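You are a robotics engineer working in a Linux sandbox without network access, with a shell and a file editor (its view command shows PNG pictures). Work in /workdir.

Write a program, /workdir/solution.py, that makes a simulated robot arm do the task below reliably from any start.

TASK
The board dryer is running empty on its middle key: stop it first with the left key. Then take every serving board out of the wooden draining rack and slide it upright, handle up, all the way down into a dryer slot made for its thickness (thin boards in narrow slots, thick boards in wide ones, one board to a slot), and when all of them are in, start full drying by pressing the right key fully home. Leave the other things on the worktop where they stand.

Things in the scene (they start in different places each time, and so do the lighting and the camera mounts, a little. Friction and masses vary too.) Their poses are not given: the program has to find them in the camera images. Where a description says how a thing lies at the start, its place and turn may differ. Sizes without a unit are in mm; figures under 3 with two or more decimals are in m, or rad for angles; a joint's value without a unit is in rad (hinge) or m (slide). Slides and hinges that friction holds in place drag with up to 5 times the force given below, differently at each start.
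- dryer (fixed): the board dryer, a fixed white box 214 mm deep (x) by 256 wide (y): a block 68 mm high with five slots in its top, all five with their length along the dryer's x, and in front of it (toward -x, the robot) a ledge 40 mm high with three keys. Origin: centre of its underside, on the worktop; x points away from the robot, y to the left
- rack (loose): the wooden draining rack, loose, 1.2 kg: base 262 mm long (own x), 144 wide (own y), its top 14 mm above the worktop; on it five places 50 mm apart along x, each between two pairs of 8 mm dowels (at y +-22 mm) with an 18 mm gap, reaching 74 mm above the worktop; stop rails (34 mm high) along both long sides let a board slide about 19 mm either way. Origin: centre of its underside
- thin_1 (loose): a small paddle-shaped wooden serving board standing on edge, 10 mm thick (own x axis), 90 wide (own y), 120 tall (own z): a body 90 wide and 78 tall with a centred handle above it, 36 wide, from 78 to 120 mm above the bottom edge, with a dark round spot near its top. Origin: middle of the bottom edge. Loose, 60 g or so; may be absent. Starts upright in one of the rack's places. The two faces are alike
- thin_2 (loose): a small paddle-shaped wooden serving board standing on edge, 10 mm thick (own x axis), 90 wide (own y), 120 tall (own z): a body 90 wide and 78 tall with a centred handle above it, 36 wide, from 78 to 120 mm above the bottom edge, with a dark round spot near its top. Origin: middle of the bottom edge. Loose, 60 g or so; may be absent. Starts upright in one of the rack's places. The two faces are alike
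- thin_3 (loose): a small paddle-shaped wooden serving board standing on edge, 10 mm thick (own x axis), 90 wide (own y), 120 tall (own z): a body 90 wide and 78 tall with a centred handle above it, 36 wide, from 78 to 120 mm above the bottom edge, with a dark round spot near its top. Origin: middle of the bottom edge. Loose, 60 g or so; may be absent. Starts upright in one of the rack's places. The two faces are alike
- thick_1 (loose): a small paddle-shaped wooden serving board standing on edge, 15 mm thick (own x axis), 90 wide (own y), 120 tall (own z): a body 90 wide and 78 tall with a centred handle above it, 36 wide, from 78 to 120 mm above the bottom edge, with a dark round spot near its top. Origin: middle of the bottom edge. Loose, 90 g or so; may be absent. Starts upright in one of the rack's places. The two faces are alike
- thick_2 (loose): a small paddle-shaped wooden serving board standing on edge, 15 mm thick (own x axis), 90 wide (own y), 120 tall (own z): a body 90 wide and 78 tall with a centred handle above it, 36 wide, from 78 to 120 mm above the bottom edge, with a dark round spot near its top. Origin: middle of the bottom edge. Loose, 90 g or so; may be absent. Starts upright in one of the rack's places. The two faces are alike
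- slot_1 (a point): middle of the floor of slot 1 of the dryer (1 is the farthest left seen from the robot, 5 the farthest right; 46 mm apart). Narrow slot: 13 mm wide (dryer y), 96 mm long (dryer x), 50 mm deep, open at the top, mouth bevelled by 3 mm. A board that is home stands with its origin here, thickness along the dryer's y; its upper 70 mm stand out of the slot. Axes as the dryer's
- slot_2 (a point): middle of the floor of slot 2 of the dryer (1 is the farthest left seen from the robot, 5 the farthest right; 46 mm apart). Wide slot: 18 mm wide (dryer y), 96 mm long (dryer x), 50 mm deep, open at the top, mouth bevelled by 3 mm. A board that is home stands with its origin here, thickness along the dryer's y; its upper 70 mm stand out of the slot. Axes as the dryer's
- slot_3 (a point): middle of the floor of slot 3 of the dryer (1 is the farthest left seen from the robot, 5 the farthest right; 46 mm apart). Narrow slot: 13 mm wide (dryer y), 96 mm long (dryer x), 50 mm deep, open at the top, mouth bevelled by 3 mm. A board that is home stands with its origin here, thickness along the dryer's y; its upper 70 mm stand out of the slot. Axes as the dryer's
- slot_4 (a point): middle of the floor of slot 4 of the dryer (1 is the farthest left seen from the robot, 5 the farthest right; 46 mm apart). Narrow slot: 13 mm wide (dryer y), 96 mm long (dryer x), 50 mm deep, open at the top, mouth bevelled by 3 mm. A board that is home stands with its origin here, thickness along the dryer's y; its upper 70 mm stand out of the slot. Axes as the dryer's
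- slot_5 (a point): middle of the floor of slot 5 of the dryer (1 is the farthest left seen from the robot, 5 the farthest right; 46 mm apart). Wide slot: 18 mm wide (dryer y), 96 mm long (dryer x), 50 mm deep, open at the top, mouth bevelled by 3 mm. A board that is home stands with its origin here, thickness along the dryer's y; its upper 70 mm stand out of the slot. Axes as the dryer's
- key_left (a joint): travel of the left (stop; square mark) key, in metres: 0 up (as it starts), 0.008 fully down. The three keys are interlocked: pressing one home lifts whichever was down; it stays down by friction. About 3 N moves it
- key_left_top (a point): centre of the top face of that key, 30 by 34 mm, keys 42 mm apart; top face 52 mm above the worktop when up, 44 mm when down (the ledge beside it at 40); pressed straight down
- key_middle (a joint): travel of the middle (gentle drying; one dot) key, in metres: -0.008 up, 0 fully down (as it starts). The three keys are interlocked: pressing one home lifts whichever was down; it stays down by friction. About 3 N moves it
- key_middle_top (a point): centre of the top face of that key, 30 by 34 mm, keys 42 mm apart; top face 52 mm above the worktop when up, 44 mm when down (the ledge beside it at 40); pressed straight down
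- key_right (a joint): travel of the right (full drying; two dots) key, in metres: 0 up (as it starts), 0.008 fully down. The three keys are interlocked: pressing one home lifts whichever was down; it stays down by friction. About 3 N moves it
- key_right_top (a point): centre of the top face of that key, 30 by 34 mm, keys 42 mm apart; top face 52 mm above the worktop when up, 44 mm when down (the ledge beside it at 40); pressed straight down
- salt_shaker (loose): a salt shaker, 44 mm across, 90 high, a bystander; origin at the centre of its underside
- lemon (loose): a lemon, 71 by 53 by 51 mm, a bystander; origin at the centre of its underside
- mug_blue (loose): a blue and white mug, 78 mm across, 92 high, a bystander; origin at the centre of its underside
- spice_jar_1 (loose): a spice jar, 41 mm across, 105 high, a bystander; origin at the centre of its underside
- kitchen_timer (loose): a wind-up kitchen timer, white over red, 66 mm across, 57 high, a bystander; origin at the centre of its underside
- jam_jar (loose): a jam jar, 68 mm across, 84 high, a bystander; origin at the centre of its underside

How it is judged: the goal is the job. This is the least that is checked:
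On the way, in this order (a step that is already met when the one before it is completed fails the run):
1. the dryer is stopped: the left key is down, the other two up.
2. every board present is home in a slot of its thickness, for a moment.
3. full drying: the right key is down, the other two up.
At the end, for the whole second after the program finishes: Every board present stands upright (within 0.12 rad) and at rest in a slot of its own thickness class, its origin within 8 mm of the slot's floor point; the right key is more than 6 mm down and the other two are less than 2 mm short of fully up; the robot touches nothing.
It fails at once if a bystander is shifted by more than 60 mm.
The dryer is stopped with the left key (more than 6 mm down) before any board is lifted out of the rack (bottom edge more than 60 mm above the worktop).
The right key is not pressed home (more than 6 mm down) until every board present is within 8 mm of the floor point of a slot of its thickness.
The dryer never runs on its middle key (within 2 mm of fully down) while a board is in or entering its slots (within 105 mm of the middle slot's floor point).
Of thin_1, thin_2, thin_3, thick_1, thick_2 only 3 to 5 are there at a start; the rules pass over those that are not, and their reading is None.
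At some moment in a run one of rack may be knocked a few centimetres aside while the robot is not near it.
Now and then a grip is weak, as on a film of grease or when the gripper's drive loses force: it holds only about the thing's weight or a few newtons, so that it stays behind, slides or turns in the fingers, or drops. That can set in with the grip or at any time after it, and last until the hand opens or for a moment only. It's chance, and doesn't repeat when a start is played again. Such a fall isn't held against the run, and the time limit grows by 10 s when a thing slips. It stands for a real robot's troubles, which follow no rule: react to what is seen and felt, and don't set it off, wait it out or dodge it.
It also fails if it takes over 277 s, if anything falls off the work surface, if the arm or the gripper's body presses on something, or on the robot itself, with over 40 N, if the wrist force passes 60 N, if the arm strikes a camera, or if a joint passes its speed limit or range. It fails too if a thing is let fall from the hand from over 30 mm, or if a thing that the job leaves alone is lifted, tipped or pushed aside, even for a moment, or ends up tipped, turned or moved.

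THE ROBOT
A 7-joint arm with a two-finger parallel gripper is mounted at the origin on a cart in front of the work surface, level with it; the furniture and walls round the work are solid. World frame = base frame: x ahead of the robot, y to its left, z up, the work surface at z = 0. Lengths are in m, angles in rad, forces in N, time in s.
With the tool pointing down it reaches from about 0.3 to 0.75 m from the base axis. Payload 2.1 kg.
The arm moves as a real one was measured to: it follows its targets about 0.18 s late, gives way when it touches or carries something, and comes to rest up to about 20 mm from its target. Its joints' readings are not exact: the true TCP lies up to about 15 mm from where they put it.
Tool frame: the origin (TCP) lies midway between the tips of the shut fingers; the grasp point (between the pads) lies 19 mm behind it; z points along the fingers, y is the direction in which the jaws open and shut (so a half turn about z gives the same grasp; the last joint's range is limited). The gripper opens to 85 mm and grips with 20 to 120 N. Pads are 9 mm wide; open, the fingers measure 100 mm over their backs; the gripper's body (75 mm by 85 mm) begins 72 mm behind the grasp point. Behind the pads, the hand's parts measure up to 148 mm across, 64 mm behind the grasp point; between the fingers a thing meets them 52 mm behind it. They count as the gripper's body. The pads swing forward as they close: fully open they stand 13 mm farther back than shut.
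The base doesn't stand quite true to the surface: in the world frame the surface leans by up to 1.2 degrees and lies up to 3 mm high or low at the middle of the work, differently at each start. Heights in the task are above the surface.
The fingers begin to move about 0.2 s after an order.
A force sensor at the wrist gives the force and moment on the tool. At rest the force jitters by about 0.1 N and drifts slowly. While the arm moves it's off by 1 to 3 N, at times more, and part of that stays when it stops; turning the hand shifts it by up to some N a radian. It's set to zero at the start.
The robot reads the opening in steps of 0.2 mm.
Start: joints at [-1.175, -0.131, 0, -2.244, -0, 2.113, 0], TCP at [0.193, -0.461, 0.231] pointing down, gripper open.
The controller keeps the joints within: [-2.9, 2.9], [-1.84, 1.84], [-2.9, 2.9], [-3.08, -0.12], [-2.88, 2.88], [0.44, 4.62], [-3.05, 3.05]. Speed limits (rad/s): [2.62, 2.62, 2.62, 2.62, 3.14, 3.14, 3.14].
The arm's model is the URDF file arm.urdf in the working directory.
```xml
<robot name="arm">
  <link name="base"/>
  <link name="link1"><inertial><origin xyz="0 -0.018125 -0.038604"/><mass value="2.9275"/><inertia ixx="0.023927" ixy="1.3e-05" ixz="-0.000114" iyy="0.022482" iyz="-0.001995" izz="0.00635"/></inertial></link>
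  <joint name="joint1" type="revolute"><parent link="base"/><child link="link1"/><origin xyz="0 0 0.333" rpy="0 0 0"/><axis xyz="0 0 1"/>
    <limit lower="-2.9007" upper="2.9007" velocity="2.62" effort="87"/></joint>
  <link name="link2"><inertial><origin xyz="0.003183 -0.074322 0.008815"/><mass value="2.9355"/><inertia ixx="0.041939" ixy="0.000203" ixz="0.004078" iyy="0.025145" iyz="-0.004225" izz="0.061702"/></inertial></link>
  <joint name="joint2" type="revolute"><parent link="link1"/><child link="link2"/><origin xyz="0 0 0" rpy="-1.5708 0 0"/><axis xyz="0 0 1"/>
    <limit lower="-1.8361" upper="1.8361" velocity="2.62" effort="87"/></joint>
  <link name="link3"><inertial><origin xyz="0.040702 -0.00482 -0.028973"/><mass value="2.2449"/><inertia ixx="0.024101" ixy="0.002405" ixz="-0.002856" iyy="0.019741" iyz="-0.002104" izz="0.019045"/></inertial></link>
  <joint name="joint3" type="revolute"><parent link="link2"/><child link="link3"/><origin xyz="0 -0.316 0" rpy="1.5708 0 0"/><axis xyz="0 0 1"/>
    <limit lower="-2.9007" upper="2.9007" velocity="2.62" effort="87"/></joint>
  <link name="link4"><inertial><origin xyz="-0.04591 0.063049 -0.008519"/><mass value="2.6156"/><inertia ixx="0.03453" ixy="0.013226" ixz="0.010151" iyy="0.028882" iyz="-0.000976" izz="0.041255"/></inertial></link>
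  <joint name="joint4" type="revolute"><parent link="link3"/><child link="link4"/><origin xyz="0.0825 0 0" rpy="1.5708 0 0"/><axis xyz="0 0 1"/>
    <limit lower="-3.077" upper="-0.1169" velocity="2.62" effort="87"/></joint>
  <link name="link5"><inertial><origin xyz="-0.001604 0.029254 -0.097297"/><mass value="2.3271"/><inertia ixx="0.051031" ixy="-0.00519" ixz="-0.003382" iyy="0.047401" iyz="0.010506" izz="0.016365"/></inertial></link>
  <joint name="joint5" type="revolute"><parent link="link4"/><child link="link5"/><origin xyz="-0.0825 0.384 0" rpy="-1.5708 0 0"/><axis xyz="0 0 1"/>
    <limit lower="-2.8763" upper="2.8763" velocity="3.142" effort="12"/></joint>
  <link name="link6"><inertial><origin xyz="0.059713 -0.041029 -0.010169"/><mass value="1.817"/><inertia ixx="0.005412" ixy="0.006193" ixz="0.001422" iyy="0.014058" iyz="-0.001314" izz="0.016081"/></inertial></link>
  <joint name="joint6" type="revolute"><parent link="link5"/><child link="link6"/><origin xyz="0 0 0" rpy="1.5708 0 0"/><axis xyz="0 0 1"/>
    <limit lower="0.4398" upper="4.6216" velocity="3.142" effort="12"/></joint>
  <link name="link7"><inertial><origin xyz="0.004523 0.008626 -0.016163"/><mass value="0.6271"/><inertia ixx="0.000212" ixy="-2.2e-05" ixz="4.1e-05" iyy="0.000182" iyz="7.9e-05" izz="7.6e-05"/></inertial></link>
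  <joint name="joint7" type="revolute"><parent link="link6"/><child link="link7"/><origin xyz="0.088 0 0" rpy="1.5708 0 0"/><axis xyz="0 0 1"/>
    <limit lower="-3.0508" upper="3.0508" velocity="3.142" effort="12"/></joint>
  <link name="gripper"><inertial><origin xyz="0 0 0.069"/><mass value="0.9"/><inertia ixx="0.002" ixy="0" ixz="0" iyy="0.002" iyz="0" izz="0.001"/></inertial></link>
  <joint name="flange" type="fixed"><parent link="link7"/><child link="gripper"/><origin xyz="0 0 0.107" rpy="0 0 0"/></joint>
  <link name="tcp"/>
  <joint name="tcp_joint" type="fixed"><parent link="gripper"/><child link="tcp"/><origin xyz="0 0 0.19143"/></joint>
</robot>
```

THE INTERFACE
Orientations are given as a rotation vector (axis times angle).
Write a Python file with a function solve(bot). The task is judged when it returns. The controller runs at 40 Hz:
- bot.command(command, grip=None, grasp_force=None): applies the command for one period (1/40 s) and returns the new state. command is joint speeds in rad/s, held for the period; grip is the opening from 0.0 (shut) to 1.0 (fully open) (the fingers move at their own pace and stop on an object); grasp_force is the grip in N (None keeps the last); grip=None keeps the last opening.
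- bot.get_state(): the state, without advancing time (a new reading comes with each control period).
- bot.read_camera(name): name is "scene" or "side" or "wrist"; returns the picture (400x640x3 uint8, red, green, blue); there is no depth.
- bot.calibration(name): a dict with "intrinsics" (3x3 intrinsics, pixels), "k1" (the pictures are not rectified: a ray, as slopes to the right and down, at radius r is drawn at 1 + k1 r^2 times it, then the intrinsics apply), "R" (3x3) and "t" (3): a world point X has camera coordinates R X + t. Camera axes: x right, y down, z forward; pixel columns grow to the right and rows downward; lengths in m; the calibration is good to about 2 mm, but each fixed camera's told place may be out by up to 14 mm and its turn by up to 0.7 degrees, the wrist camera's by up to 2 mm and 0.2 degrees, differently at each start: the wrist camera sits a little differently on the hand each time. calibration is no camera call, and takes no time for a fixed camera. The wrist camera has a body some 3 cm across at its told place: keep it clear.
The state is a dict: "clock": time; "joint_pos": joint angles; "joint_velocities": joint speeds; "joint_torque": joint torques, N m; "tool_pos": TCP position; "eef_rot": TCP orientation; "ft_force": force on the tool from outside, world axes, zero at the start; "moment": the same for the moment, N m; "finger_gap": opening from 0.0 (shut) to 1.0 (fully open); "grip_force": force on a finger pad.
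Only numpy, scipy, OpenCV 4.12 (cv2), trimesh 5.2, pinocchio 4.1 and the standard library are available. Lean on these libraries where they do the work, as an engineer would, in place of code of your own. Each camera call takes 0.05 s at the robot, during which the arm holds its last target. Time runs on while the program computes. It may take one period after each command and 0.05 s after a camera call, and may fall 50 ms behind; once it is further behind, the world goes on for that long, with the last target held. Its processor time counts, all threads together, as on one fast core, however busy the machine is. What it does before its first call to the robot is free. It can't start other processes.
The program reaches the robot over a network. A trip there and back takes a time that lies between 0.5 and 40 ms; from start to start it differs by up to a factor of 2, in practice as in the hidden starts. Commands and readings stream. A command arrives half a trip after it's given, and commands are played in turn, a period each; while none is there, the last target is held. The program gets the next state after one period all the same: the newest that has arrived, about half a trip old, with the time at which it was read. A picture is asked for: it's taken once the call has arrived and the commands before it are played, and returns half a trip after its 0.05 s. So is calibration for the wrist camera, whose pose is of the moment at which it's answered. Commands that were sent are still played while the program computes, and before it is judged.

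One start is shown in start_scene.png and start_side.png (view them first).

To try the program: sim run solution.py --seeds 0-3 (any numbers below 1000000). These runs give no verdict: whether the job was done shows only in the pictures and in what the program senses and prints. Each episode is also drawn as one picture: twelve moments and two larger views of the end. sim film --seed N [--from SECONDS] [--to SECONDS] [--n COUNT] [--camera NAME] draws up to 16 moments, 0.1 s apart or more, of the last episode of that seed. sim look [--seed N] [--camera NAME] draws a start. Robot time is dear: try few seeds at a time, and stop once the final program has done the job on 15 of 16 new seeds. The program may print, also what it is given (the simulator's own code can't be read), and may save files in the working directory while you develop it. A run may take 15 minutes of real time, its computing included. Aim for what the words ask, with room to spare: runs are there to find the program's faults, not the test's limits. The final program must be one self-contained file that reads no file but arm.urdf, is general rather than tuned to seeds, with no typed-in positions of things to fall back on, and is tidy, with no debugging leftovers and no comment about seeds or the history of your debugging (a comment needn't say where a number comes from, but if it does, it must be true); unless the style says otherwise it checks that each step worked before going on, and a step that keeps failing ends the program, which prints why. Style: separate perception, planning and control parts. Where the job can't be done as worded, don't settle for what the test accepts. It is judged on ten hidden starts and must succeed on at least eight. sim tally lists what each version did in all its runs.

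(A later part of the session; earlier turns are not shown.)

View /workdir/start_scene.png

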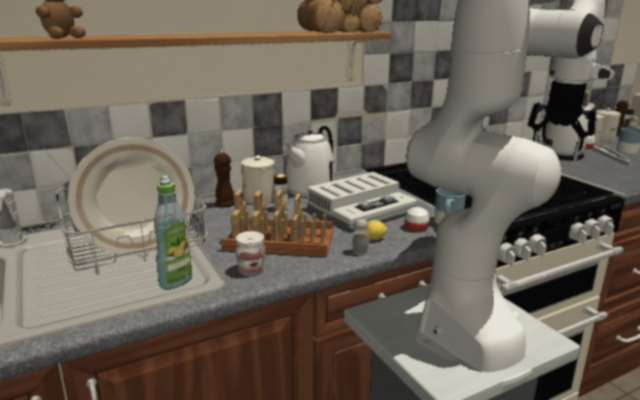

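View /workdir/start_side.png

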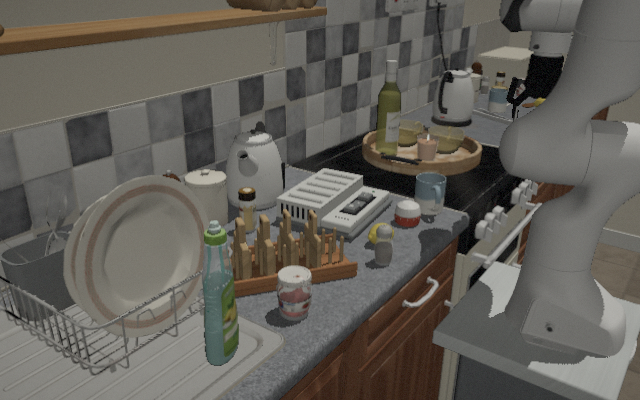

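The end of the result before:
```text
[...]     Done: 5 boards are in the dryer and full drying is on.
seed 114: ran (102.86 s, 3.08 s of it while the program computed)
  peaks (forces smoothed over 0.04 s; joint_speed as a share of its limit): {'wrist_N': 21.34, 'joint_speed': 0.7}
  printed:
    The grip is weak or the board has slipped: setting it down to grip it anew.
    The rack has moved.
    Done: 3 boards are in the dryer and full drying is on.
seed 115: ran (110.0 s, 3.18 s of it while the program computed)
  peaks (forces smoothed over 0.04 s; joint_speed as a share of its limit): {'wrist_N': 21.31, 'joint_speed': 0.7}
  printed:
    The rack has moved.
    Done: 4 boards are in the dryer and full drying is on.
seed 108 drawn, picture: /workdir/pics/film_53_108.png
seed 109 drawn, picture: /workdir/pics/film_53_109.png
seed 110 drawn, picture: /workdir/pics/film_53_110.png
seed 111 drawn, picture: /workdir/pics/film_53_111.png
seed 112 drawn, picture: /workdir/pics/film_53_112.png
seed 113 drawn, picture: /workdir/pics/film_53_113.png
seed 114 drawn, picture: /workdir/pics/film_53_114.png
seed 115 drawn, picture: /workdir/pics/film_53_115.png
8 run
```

```bash
cd /workdir && cat > ends.py <<'E'
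import cv2,numpy as np,sys,glob,os
ims=[]
for s in range(int(sys.argv[1]),int(sys.argv[2])+1):
    f=max(glob.glob(f'pics/film_*_{s}.png'),key=os.path.getmtime)
    i=cv2.resize(cv2.imread(f)[675:],None,fx=.75,fy=.75,interpolation=cv2.INTER_AREA)
    cv2.putText(i,str(s),(5,40),0,.9,(0,0,255),2);ims.append(i)
cv2.imwrite('m.png',np.vstack([np.hstack(ims[i:i+2]) for i in range(0,8,2)]))
E
python3 ends.py 108 115
```

View /workdir/m.png

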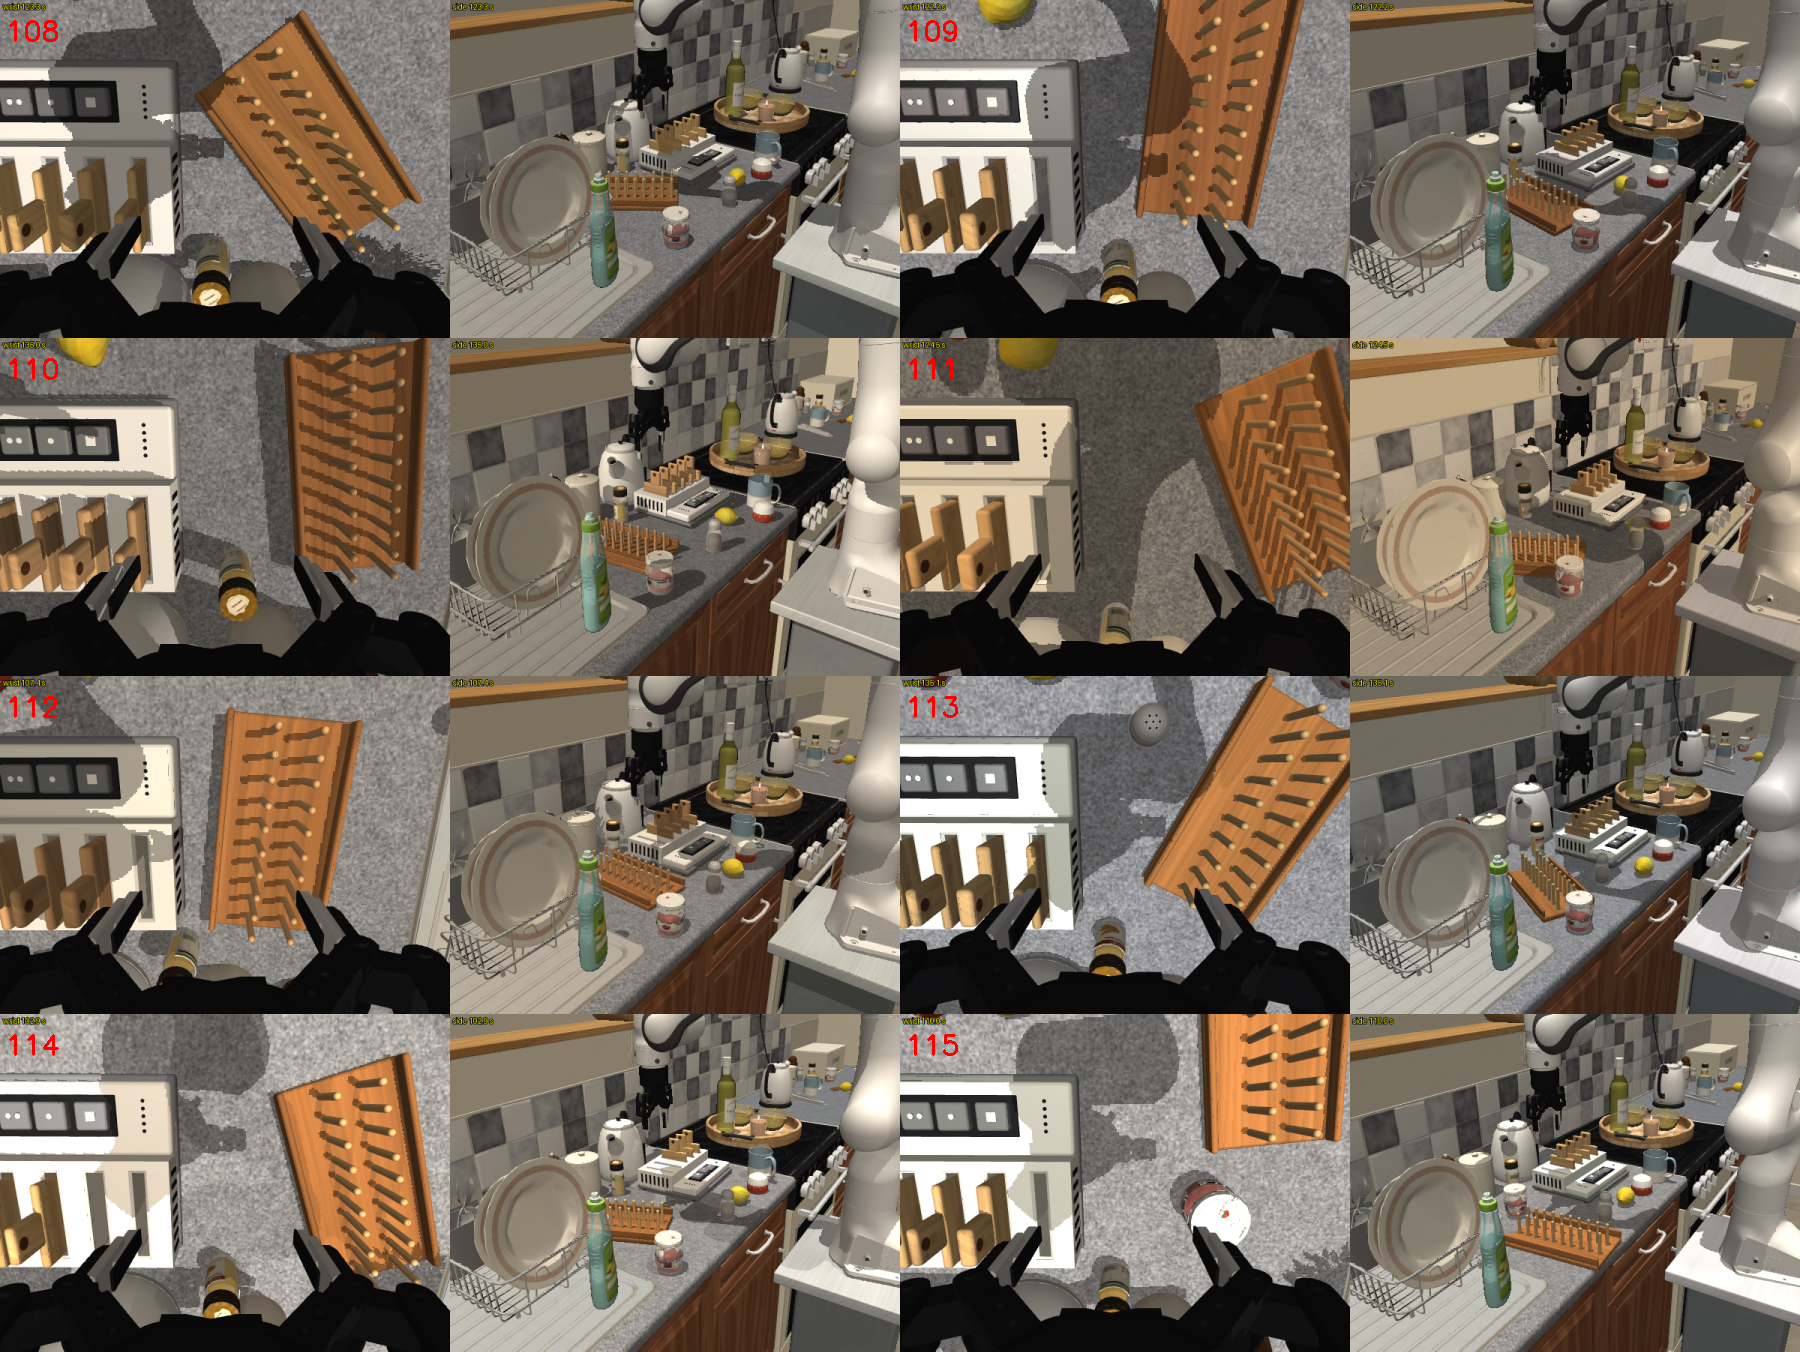

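```bash
cd /workdir && sim run solution.py --seeds 116-123 && python3 ends.py 116 123
```

View /workdir/m.png

```text
seed 116: ran (121.23 s, 4.17 s of it while the program computed)
  peaks (forces smoothed over 0.04 s; joint_speed as a share of its limit): {'wrist_N': 21.46, 'joint_speed': 0.72}
  printed:
    The grip is weak or the board has slipped: setting it down to grip it anew.
    The rack has moved.
    The fingers met something on the way to the handle: looking again.
    The grip is weak or the board has slipped: setting it down to grip it anew.
    Done: 3 boards are in the dryer and full drying is on.
seed 117: ran (125.06 s, 3.9 s of it while the program computed)
  peaks (forces smoothed over 0.04 s; joint_speed as a share of its limit): {'wrist_N': 21.47, 'joint_speed': 0.52}
  printed:
    The rack has moved.
    Done: 5 boards are in the dryer and full drying is on.
seed 118: ran (107.67 s, 3.26 s of it while the program computed)
  peaks (forces smoothed over 0.04 s; joint_speed as a share of its limit): {'wrist_N': 21.15, 'joint_speed': 0.52}
  printed:
    The rack has moved.
    Done: 4 boards are in the dryer and full drying is on.
seed 119: ran (101.62 s, 2.79 s of it while the program computed)
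  peaks (forces smoothed over 0.04 s; joint_speed as a share of its limit): {'wrist_N': 21.4, 'joint_speed': 0.48}
  printed:
    The rack has moved.
    The grip is weak or the board has slipped: setting it down to grip it anew.
    Done: 3 boards are in the dryer and full drying is on.
seed 120: ran (125.31 s, 3.89 s of it while the program computed)
  peaks (forces smoothed over 0.04 s; joint_speed as a share of its limit): {'wrist_N': 21.2, 'joint_speed': 0.38}
  printed:
    Done: 5 boards are in the dryer and full drying is on.
seed 121: ran (111.37 s, 3.48 s of it while the program computed)
  peaks (forces smoothed over 0.04 s; joint_speed as a share of its limit): {'wrist_N': 21.75, 'joint_speed': 0.7}
  printed:
    The rack has moved.
    Done: 4 boards are in the dryer and full drying is on.
seed 122: ran (115.11 s, 3.95 s of it while the program computed)
  peaks (forces smoothed over 0.04 s; joint_speed as a share of its limit): {'wrist_N': 21.54, 'joint_speed': 0.65}
  printed:
    The grip is weak or the board has slipped: setting it down to grip it anew.
    The rack has moved.
    Done: 4 boards are in the dryer and full drying is on.
seed 123: ran (90.03 s, 2.61 s of it while the program computed)
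  peaks (forces smoothed over 0.04 s; joint_speed as a share of its limit): {'wrist_N': 21.29, 'joint_speed': 0.69}
  printed:
    The rack has moved.
    Done: 3 boards are in the dryer and full drying is on.
seed 116 drawn, picture: /workdir/pics/film_61_116.png
seed 117 drawn, picture: /workdir/pics/film_61_117.png
seed 118 drawn, picture: /workdir/pics/film_61_118.png
seed 119 drawn, picture: /workdir/pics/film_61_119.png
seed 120 drawn, picture: /workdir/pics/film_61_120.png
seed 121 drawn, picture: /workdir/pics/film_61_121.png
seed 122 drawn, picture: /workdir/pics/film_61_122.png
seed 123 drawn, picture: /workdir/pics/film_61_123.png
8 run
```

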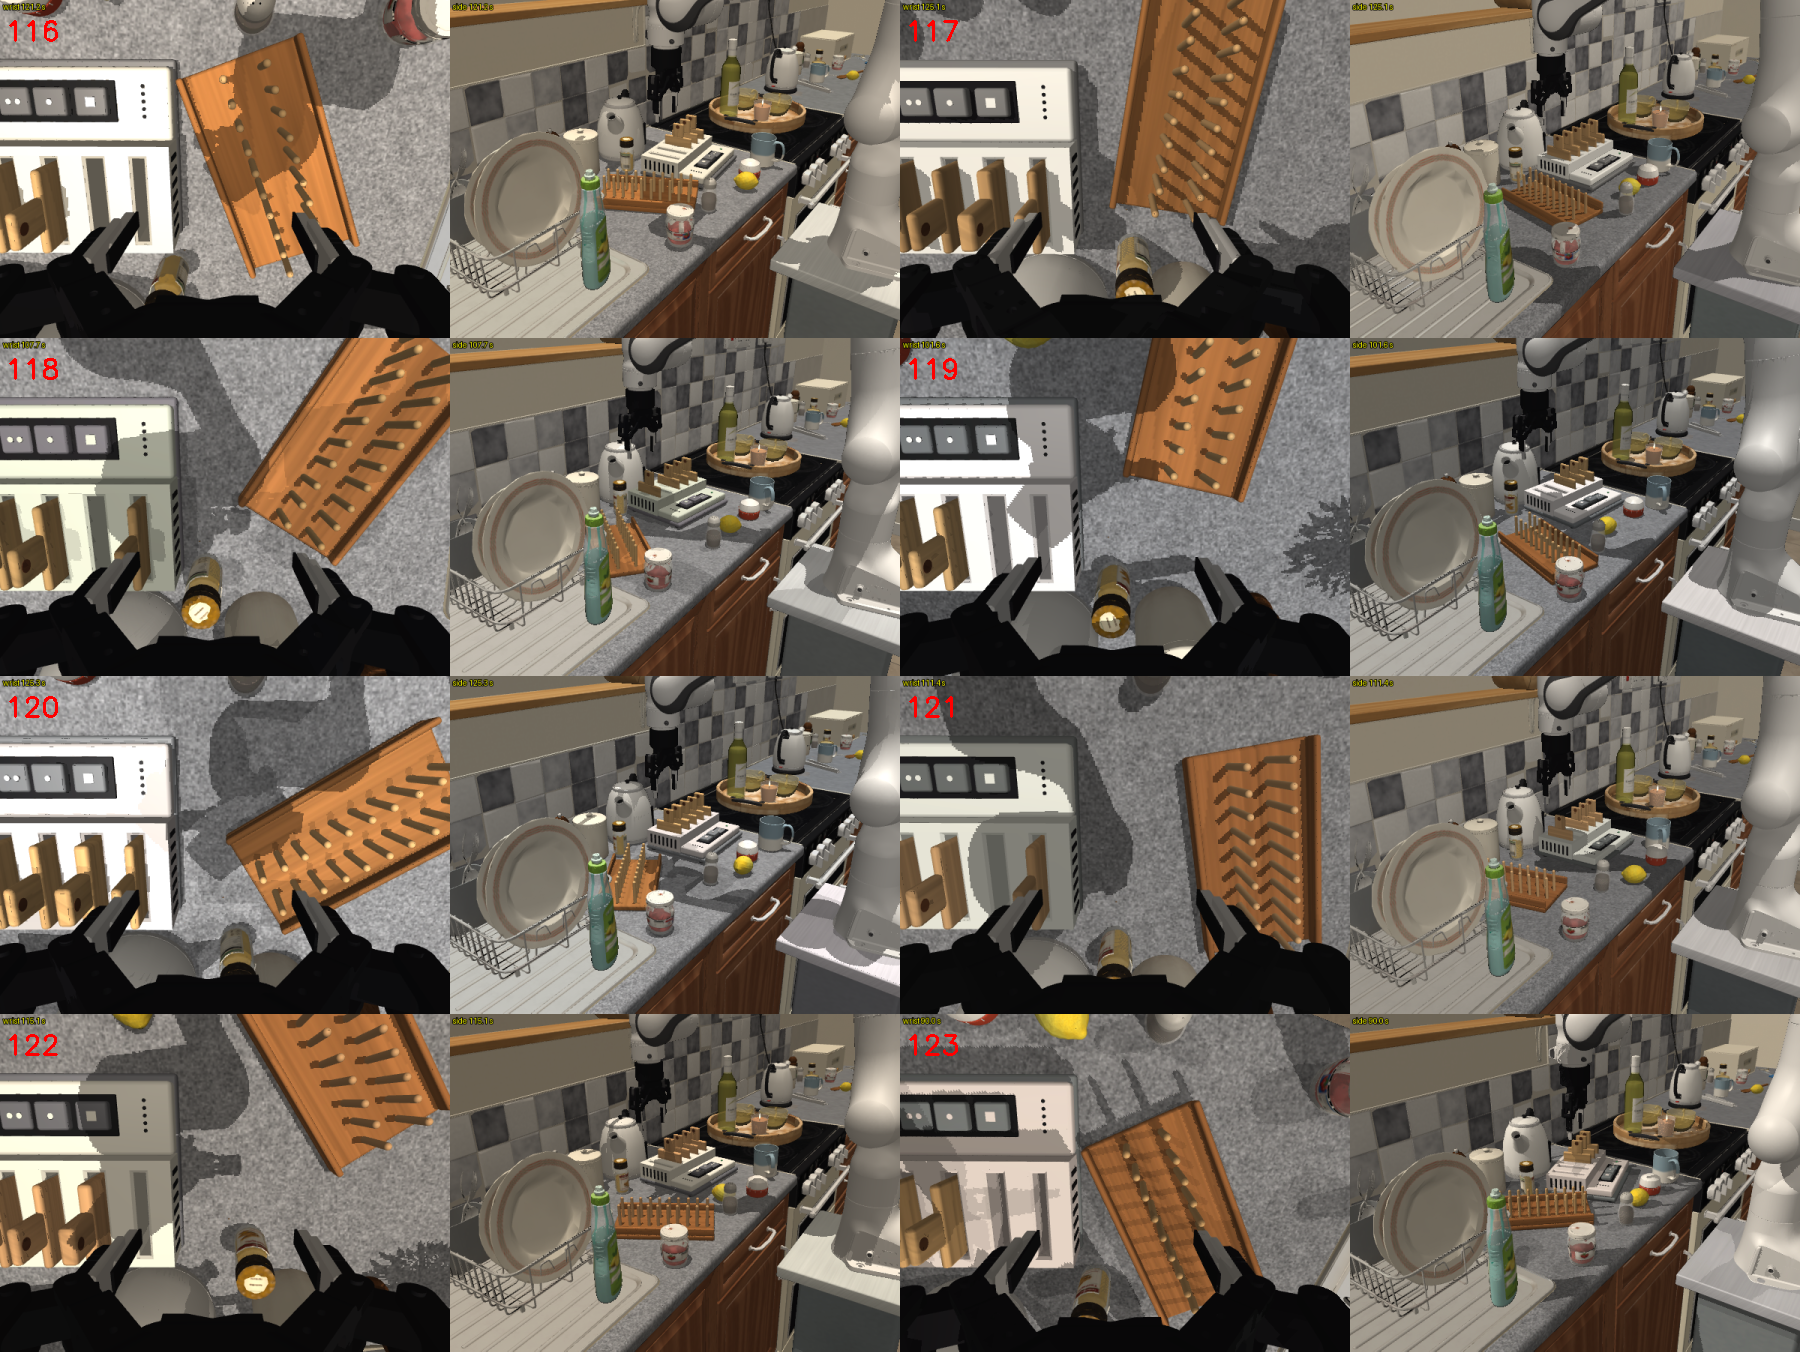

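```bash
cd /workdir && f=$(sim film --seed 116 --from 20 --to 65 --n 16 --camera wrist | awk '{print $2}'); cp $f m.png; sim tally | tail -15
```

View /workdir/m.png

```text
versions 1-1: 1 runs
version 2, p1.py: 2 runs, on seeds 0-1; peak wrist force 1 N, highest fall 0 mm, largest shift of a thing to be left alone 0 mm
version 3, p2.py: 2 runs, on seeds 2-3; peak wrist force 2 N, highest fall 0 mm, largest shift of a thing to be left alone 0 mm
version 4, p2.py: 5 runs, on seeds 4-8; peak wrist force 2 N, highest fall 0 mm, largest shift of a thing to be left alone 42 mm
version 5, run.py: 5 runs, on seeds 2-6; peak wrist force 26 N, highest fall 19 mm, largest shift of a thing to be left alone 58 mm
version 6, run.py: 4 runs, on seeds 9-12; peak wrist force 22 N, highest fall 0 mm, largest shift of a thing to be left alone 72 mm
version 7, run.py: 8 runs, on seeds 13-20; peak wrist force 22 N, highest fall 0 mm, largest shift of a thing to be left alone 61 mm
version 8, run.py: 4 runs, on seeds 0,14-15,44; peak wrist force 22 N, highest fall 0 mm, largest shift of a thing to be left alone 60 mm
version 9, run.py: 1 runs, on seeds 44; peak wrist force 22 N, highest fall 0 mm, largest shift of a thing to be left alone 30 mm
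version 10, run.py: 4 runs, on seeds 44,52,63,71; peak wrist force 22 N, highest fall 0 mm, largest shift of a thing to be left alone 44 mm
version 11, run2.py: 1 runs, on seeds 55; peak wrist force 22 N, highest fall 0 mm, largest shift of a thing to be left alone 46 mm
version 12, solution.py: 8 runs, on seeds 100-107; peak wrist force 22 N, highest fall 22 mm, largest shift of a thing to be left alone 50 mm
version 13, solution.py as it stands: 16 runs, on seeds 108-123; peak wrist force 22 N, highest fall 3 mm, largest shift of a thing to be left alone 78 mm
```

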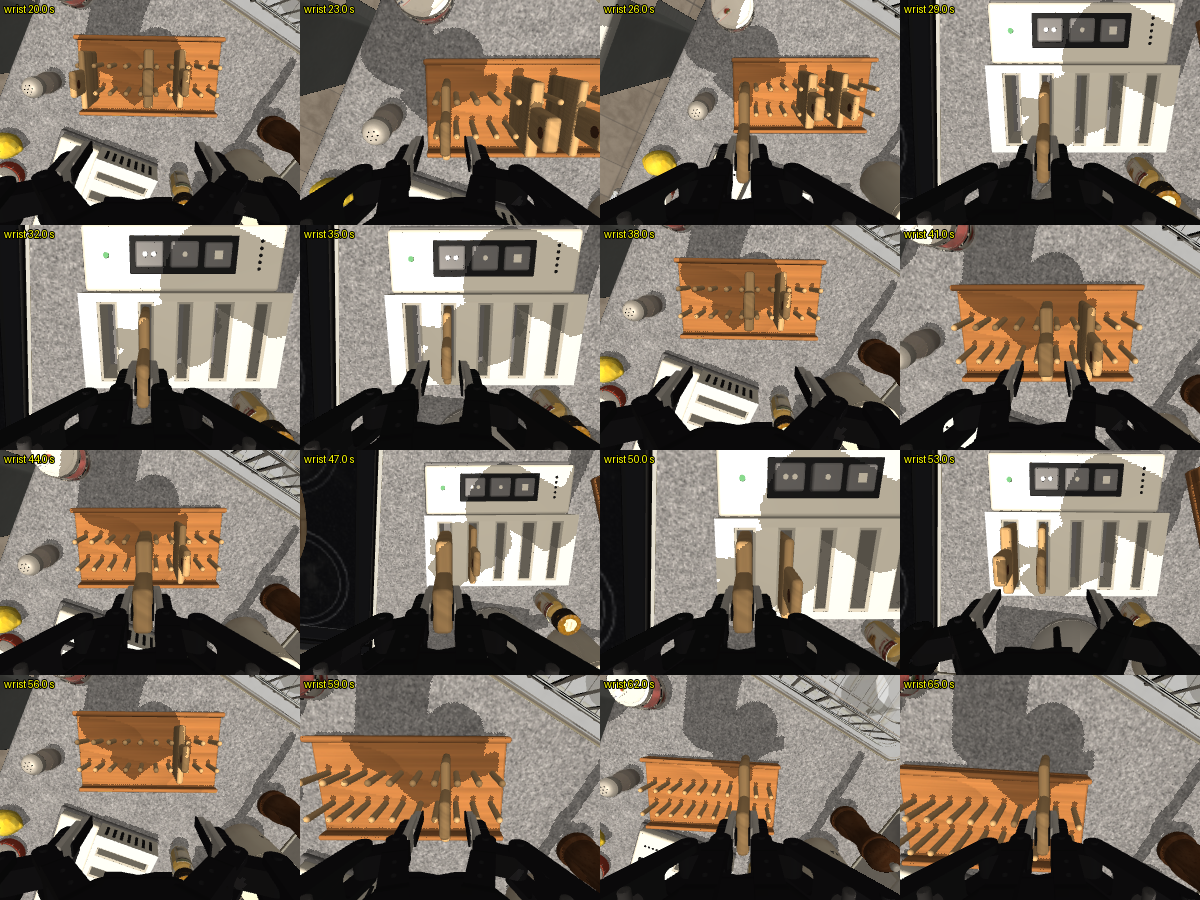

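```bash
cd /workdir && sim tally | head -20; sim tally --help 2>&1 | head; f=$(sim film --seed 116 --from 60 --to 90 --n 16 --camera wrist | awk '{print $2}'); cp $f m.png; f=$(sim film --seed 116 --from 60 --to 90 --n 16 --camera side | awk '{print $2}'); cp $f m2.png
```

View /workdir/m.png

View /workdir/m2.png

```text
versions 1-1: 1 runs
version 2, p1.py: 2 runs, on seeds 0-1; peak wrist force 1 N, highest fall 0 mm, largest shift of a thing to be left alone 0 mm
version 3, p2.py: 2 runs, on seeds 2-3; peak wrist force 2 N, highest fall 0 mm, largest shift of a thing to be left alone 0 mm
version 4, p2.py: 5 runs, on seeds 4-8; peak wrist force 2 N, highest fall 0 mm, largest shift of a thing to be left alone 42 mm
version 5, run.py: 5 runs, on seeds 2-6; peak wrist force 26 N, highest fall 19 mm, largest shift of a thing to be left alone 58 mm
version 6, run.py: 4 runs, on seeds 9-12; peak wrist force 22 N, highest fall 0 mm, largest shift of a thing to be left alone 72 mm
version 7, run.py: 8 runs, on seeds 13-20; peak wrist force 22 N, highest fall 0 mm, largest shift of a thing to be left alone 61 mm
version 8, run.py: 4 runs, on seeds 0,14-15,44; peak wrist force 22 N, highest fall 0 mm, largest shift of a thing to be left alone 60 mm
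version 9, run.py: 1 runs, on seeds 44; peak wrist force 22 N, highest fall 0 mm, largest shift of a thing to be left alone 30 mm
version 10, run.py: 4 runs, on seeds 44,52,63,71; peak wrist force 22 N, highest fall 0 mm, largest shift of a thing to be left alone 44 mm
version 11, run2.py: 1 runs, on seeds 55; peak wrist force 22 N, highest fall 0 mm, largest shift of a thing to be left alone 46 mm
version 12, solution.py: 8 runs, on seeds 100-107; peak wrist force 22 N, highest fall 22 mm, largest shift of a thing to be left alone 50 mm
version 13, solution.py as it stands: 16 runs, on seeds 108-123; peak wrist force 22 N, highest fall 3 mm, largest shift of a thing to be left alone 78 mm
usage: sim tally [-h] [program]

positional arguments:
  program

options:
  -h, --help  show this help message and exit
```

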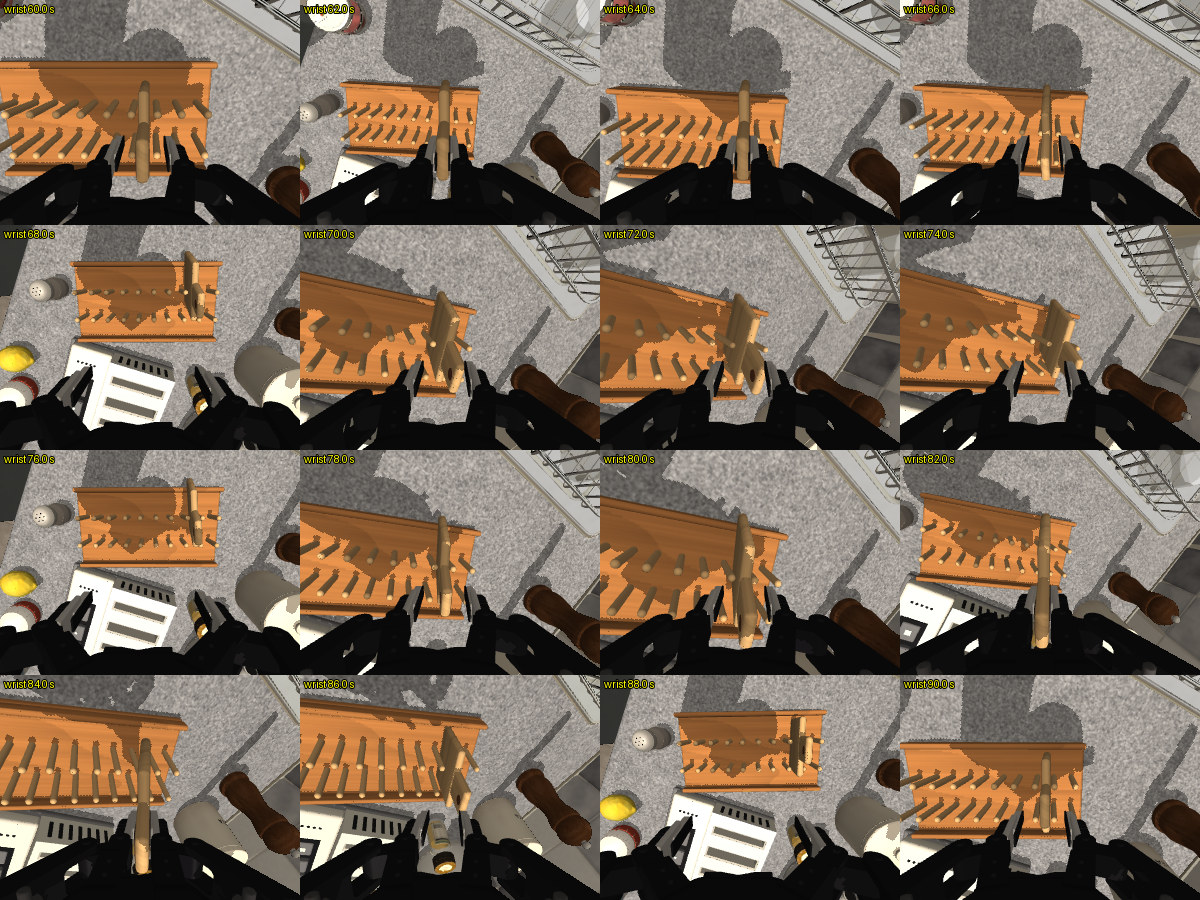

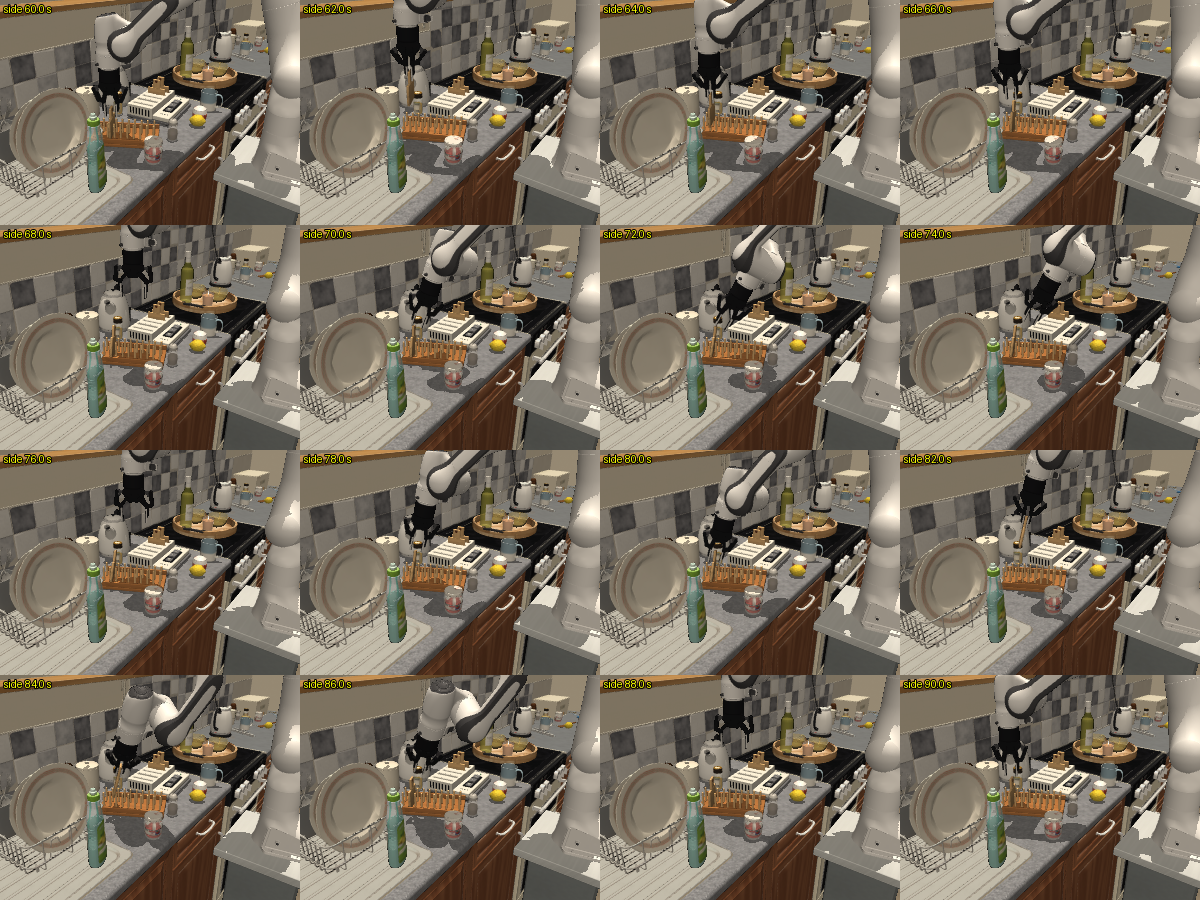

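```bash
cd /workdir && mkdir -p ba && for s in $(seq 108 123); do f=$(sim film --seed $s --n 2 --camera scene | awk '{print $2}'); cp $f ba/$s.png; done; python3 -c "
import cv2;print(cv2.imread('ba/108.png').shape)"
```

View /workdir/ba/108.png

```text
(450, 1200, 3)
```

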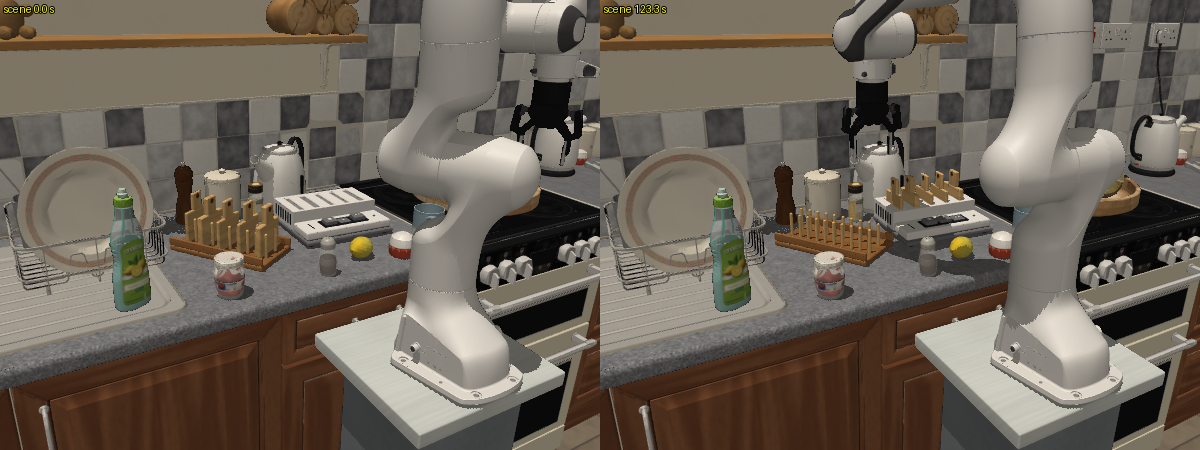

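```bash
cd /workdir && for s in $(seq 108 123); do f=$(sim film --seed $s --n 2 --camera side | awk '{print $2}'); cp $f ba/s$s.png; done; python3 -c "
import cv2,numpy as np
o=[]
for s in range(108,124):
    i=cv2.imread(f'ba/s{s}.png');a,b=[cv2.cvtColor(x,cv2.COLOR_BGR2GRAY)[160:360,170:490] for x in (i[:,:600],i[:,600:])]
    m=cv2.resize(np.dstack([b,b,a]),None,fx=1.5,fy=1.5,interpolation=cv2.INTER_CUBIC);cv2.putText(m,str(s),(5,25),0,.8,(0,255,255),2);o.append(m)
cv2.imwrite('m.png',np.vstack([np.hstack(o[i:i+4]) for i in range(0,16,4)]))"
```

View /workdir/m.png

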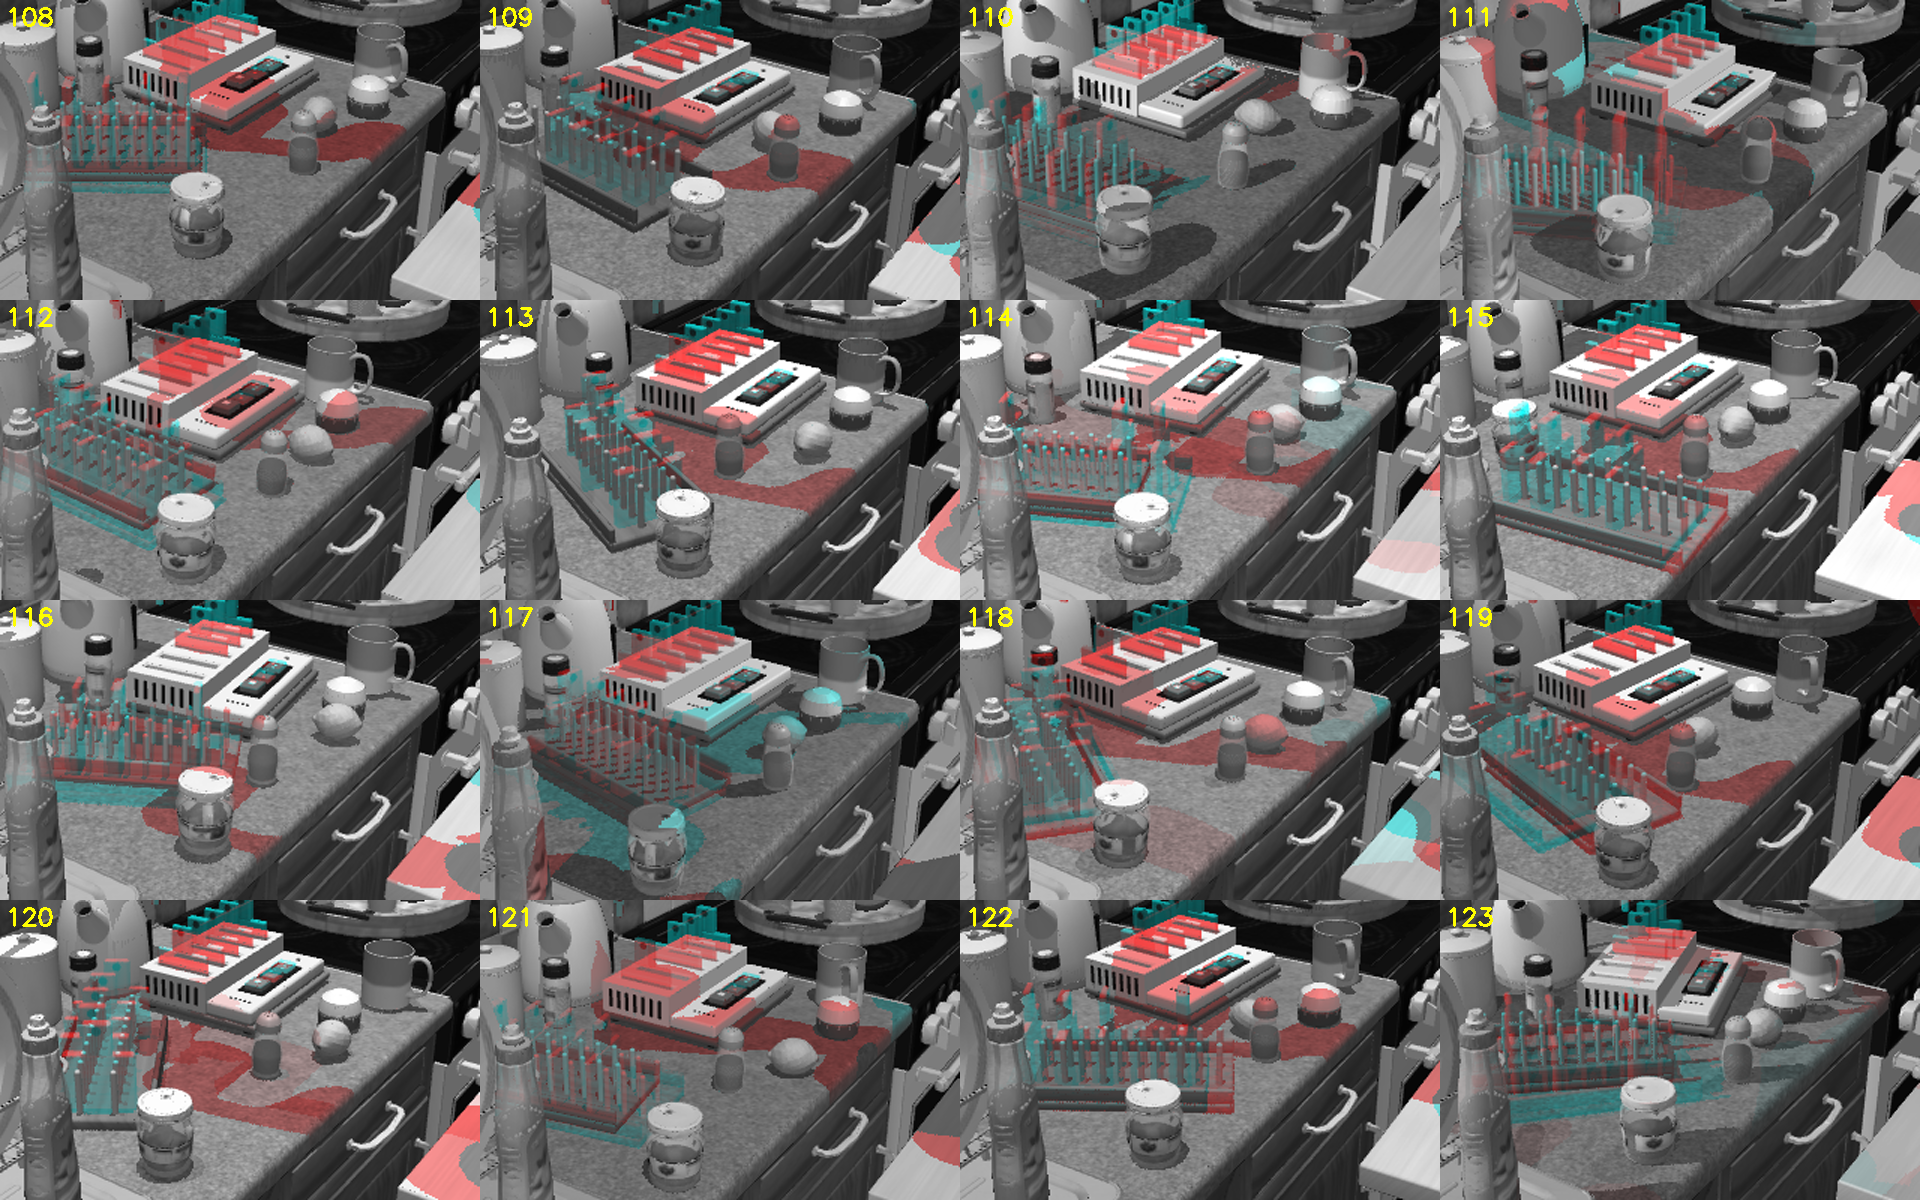

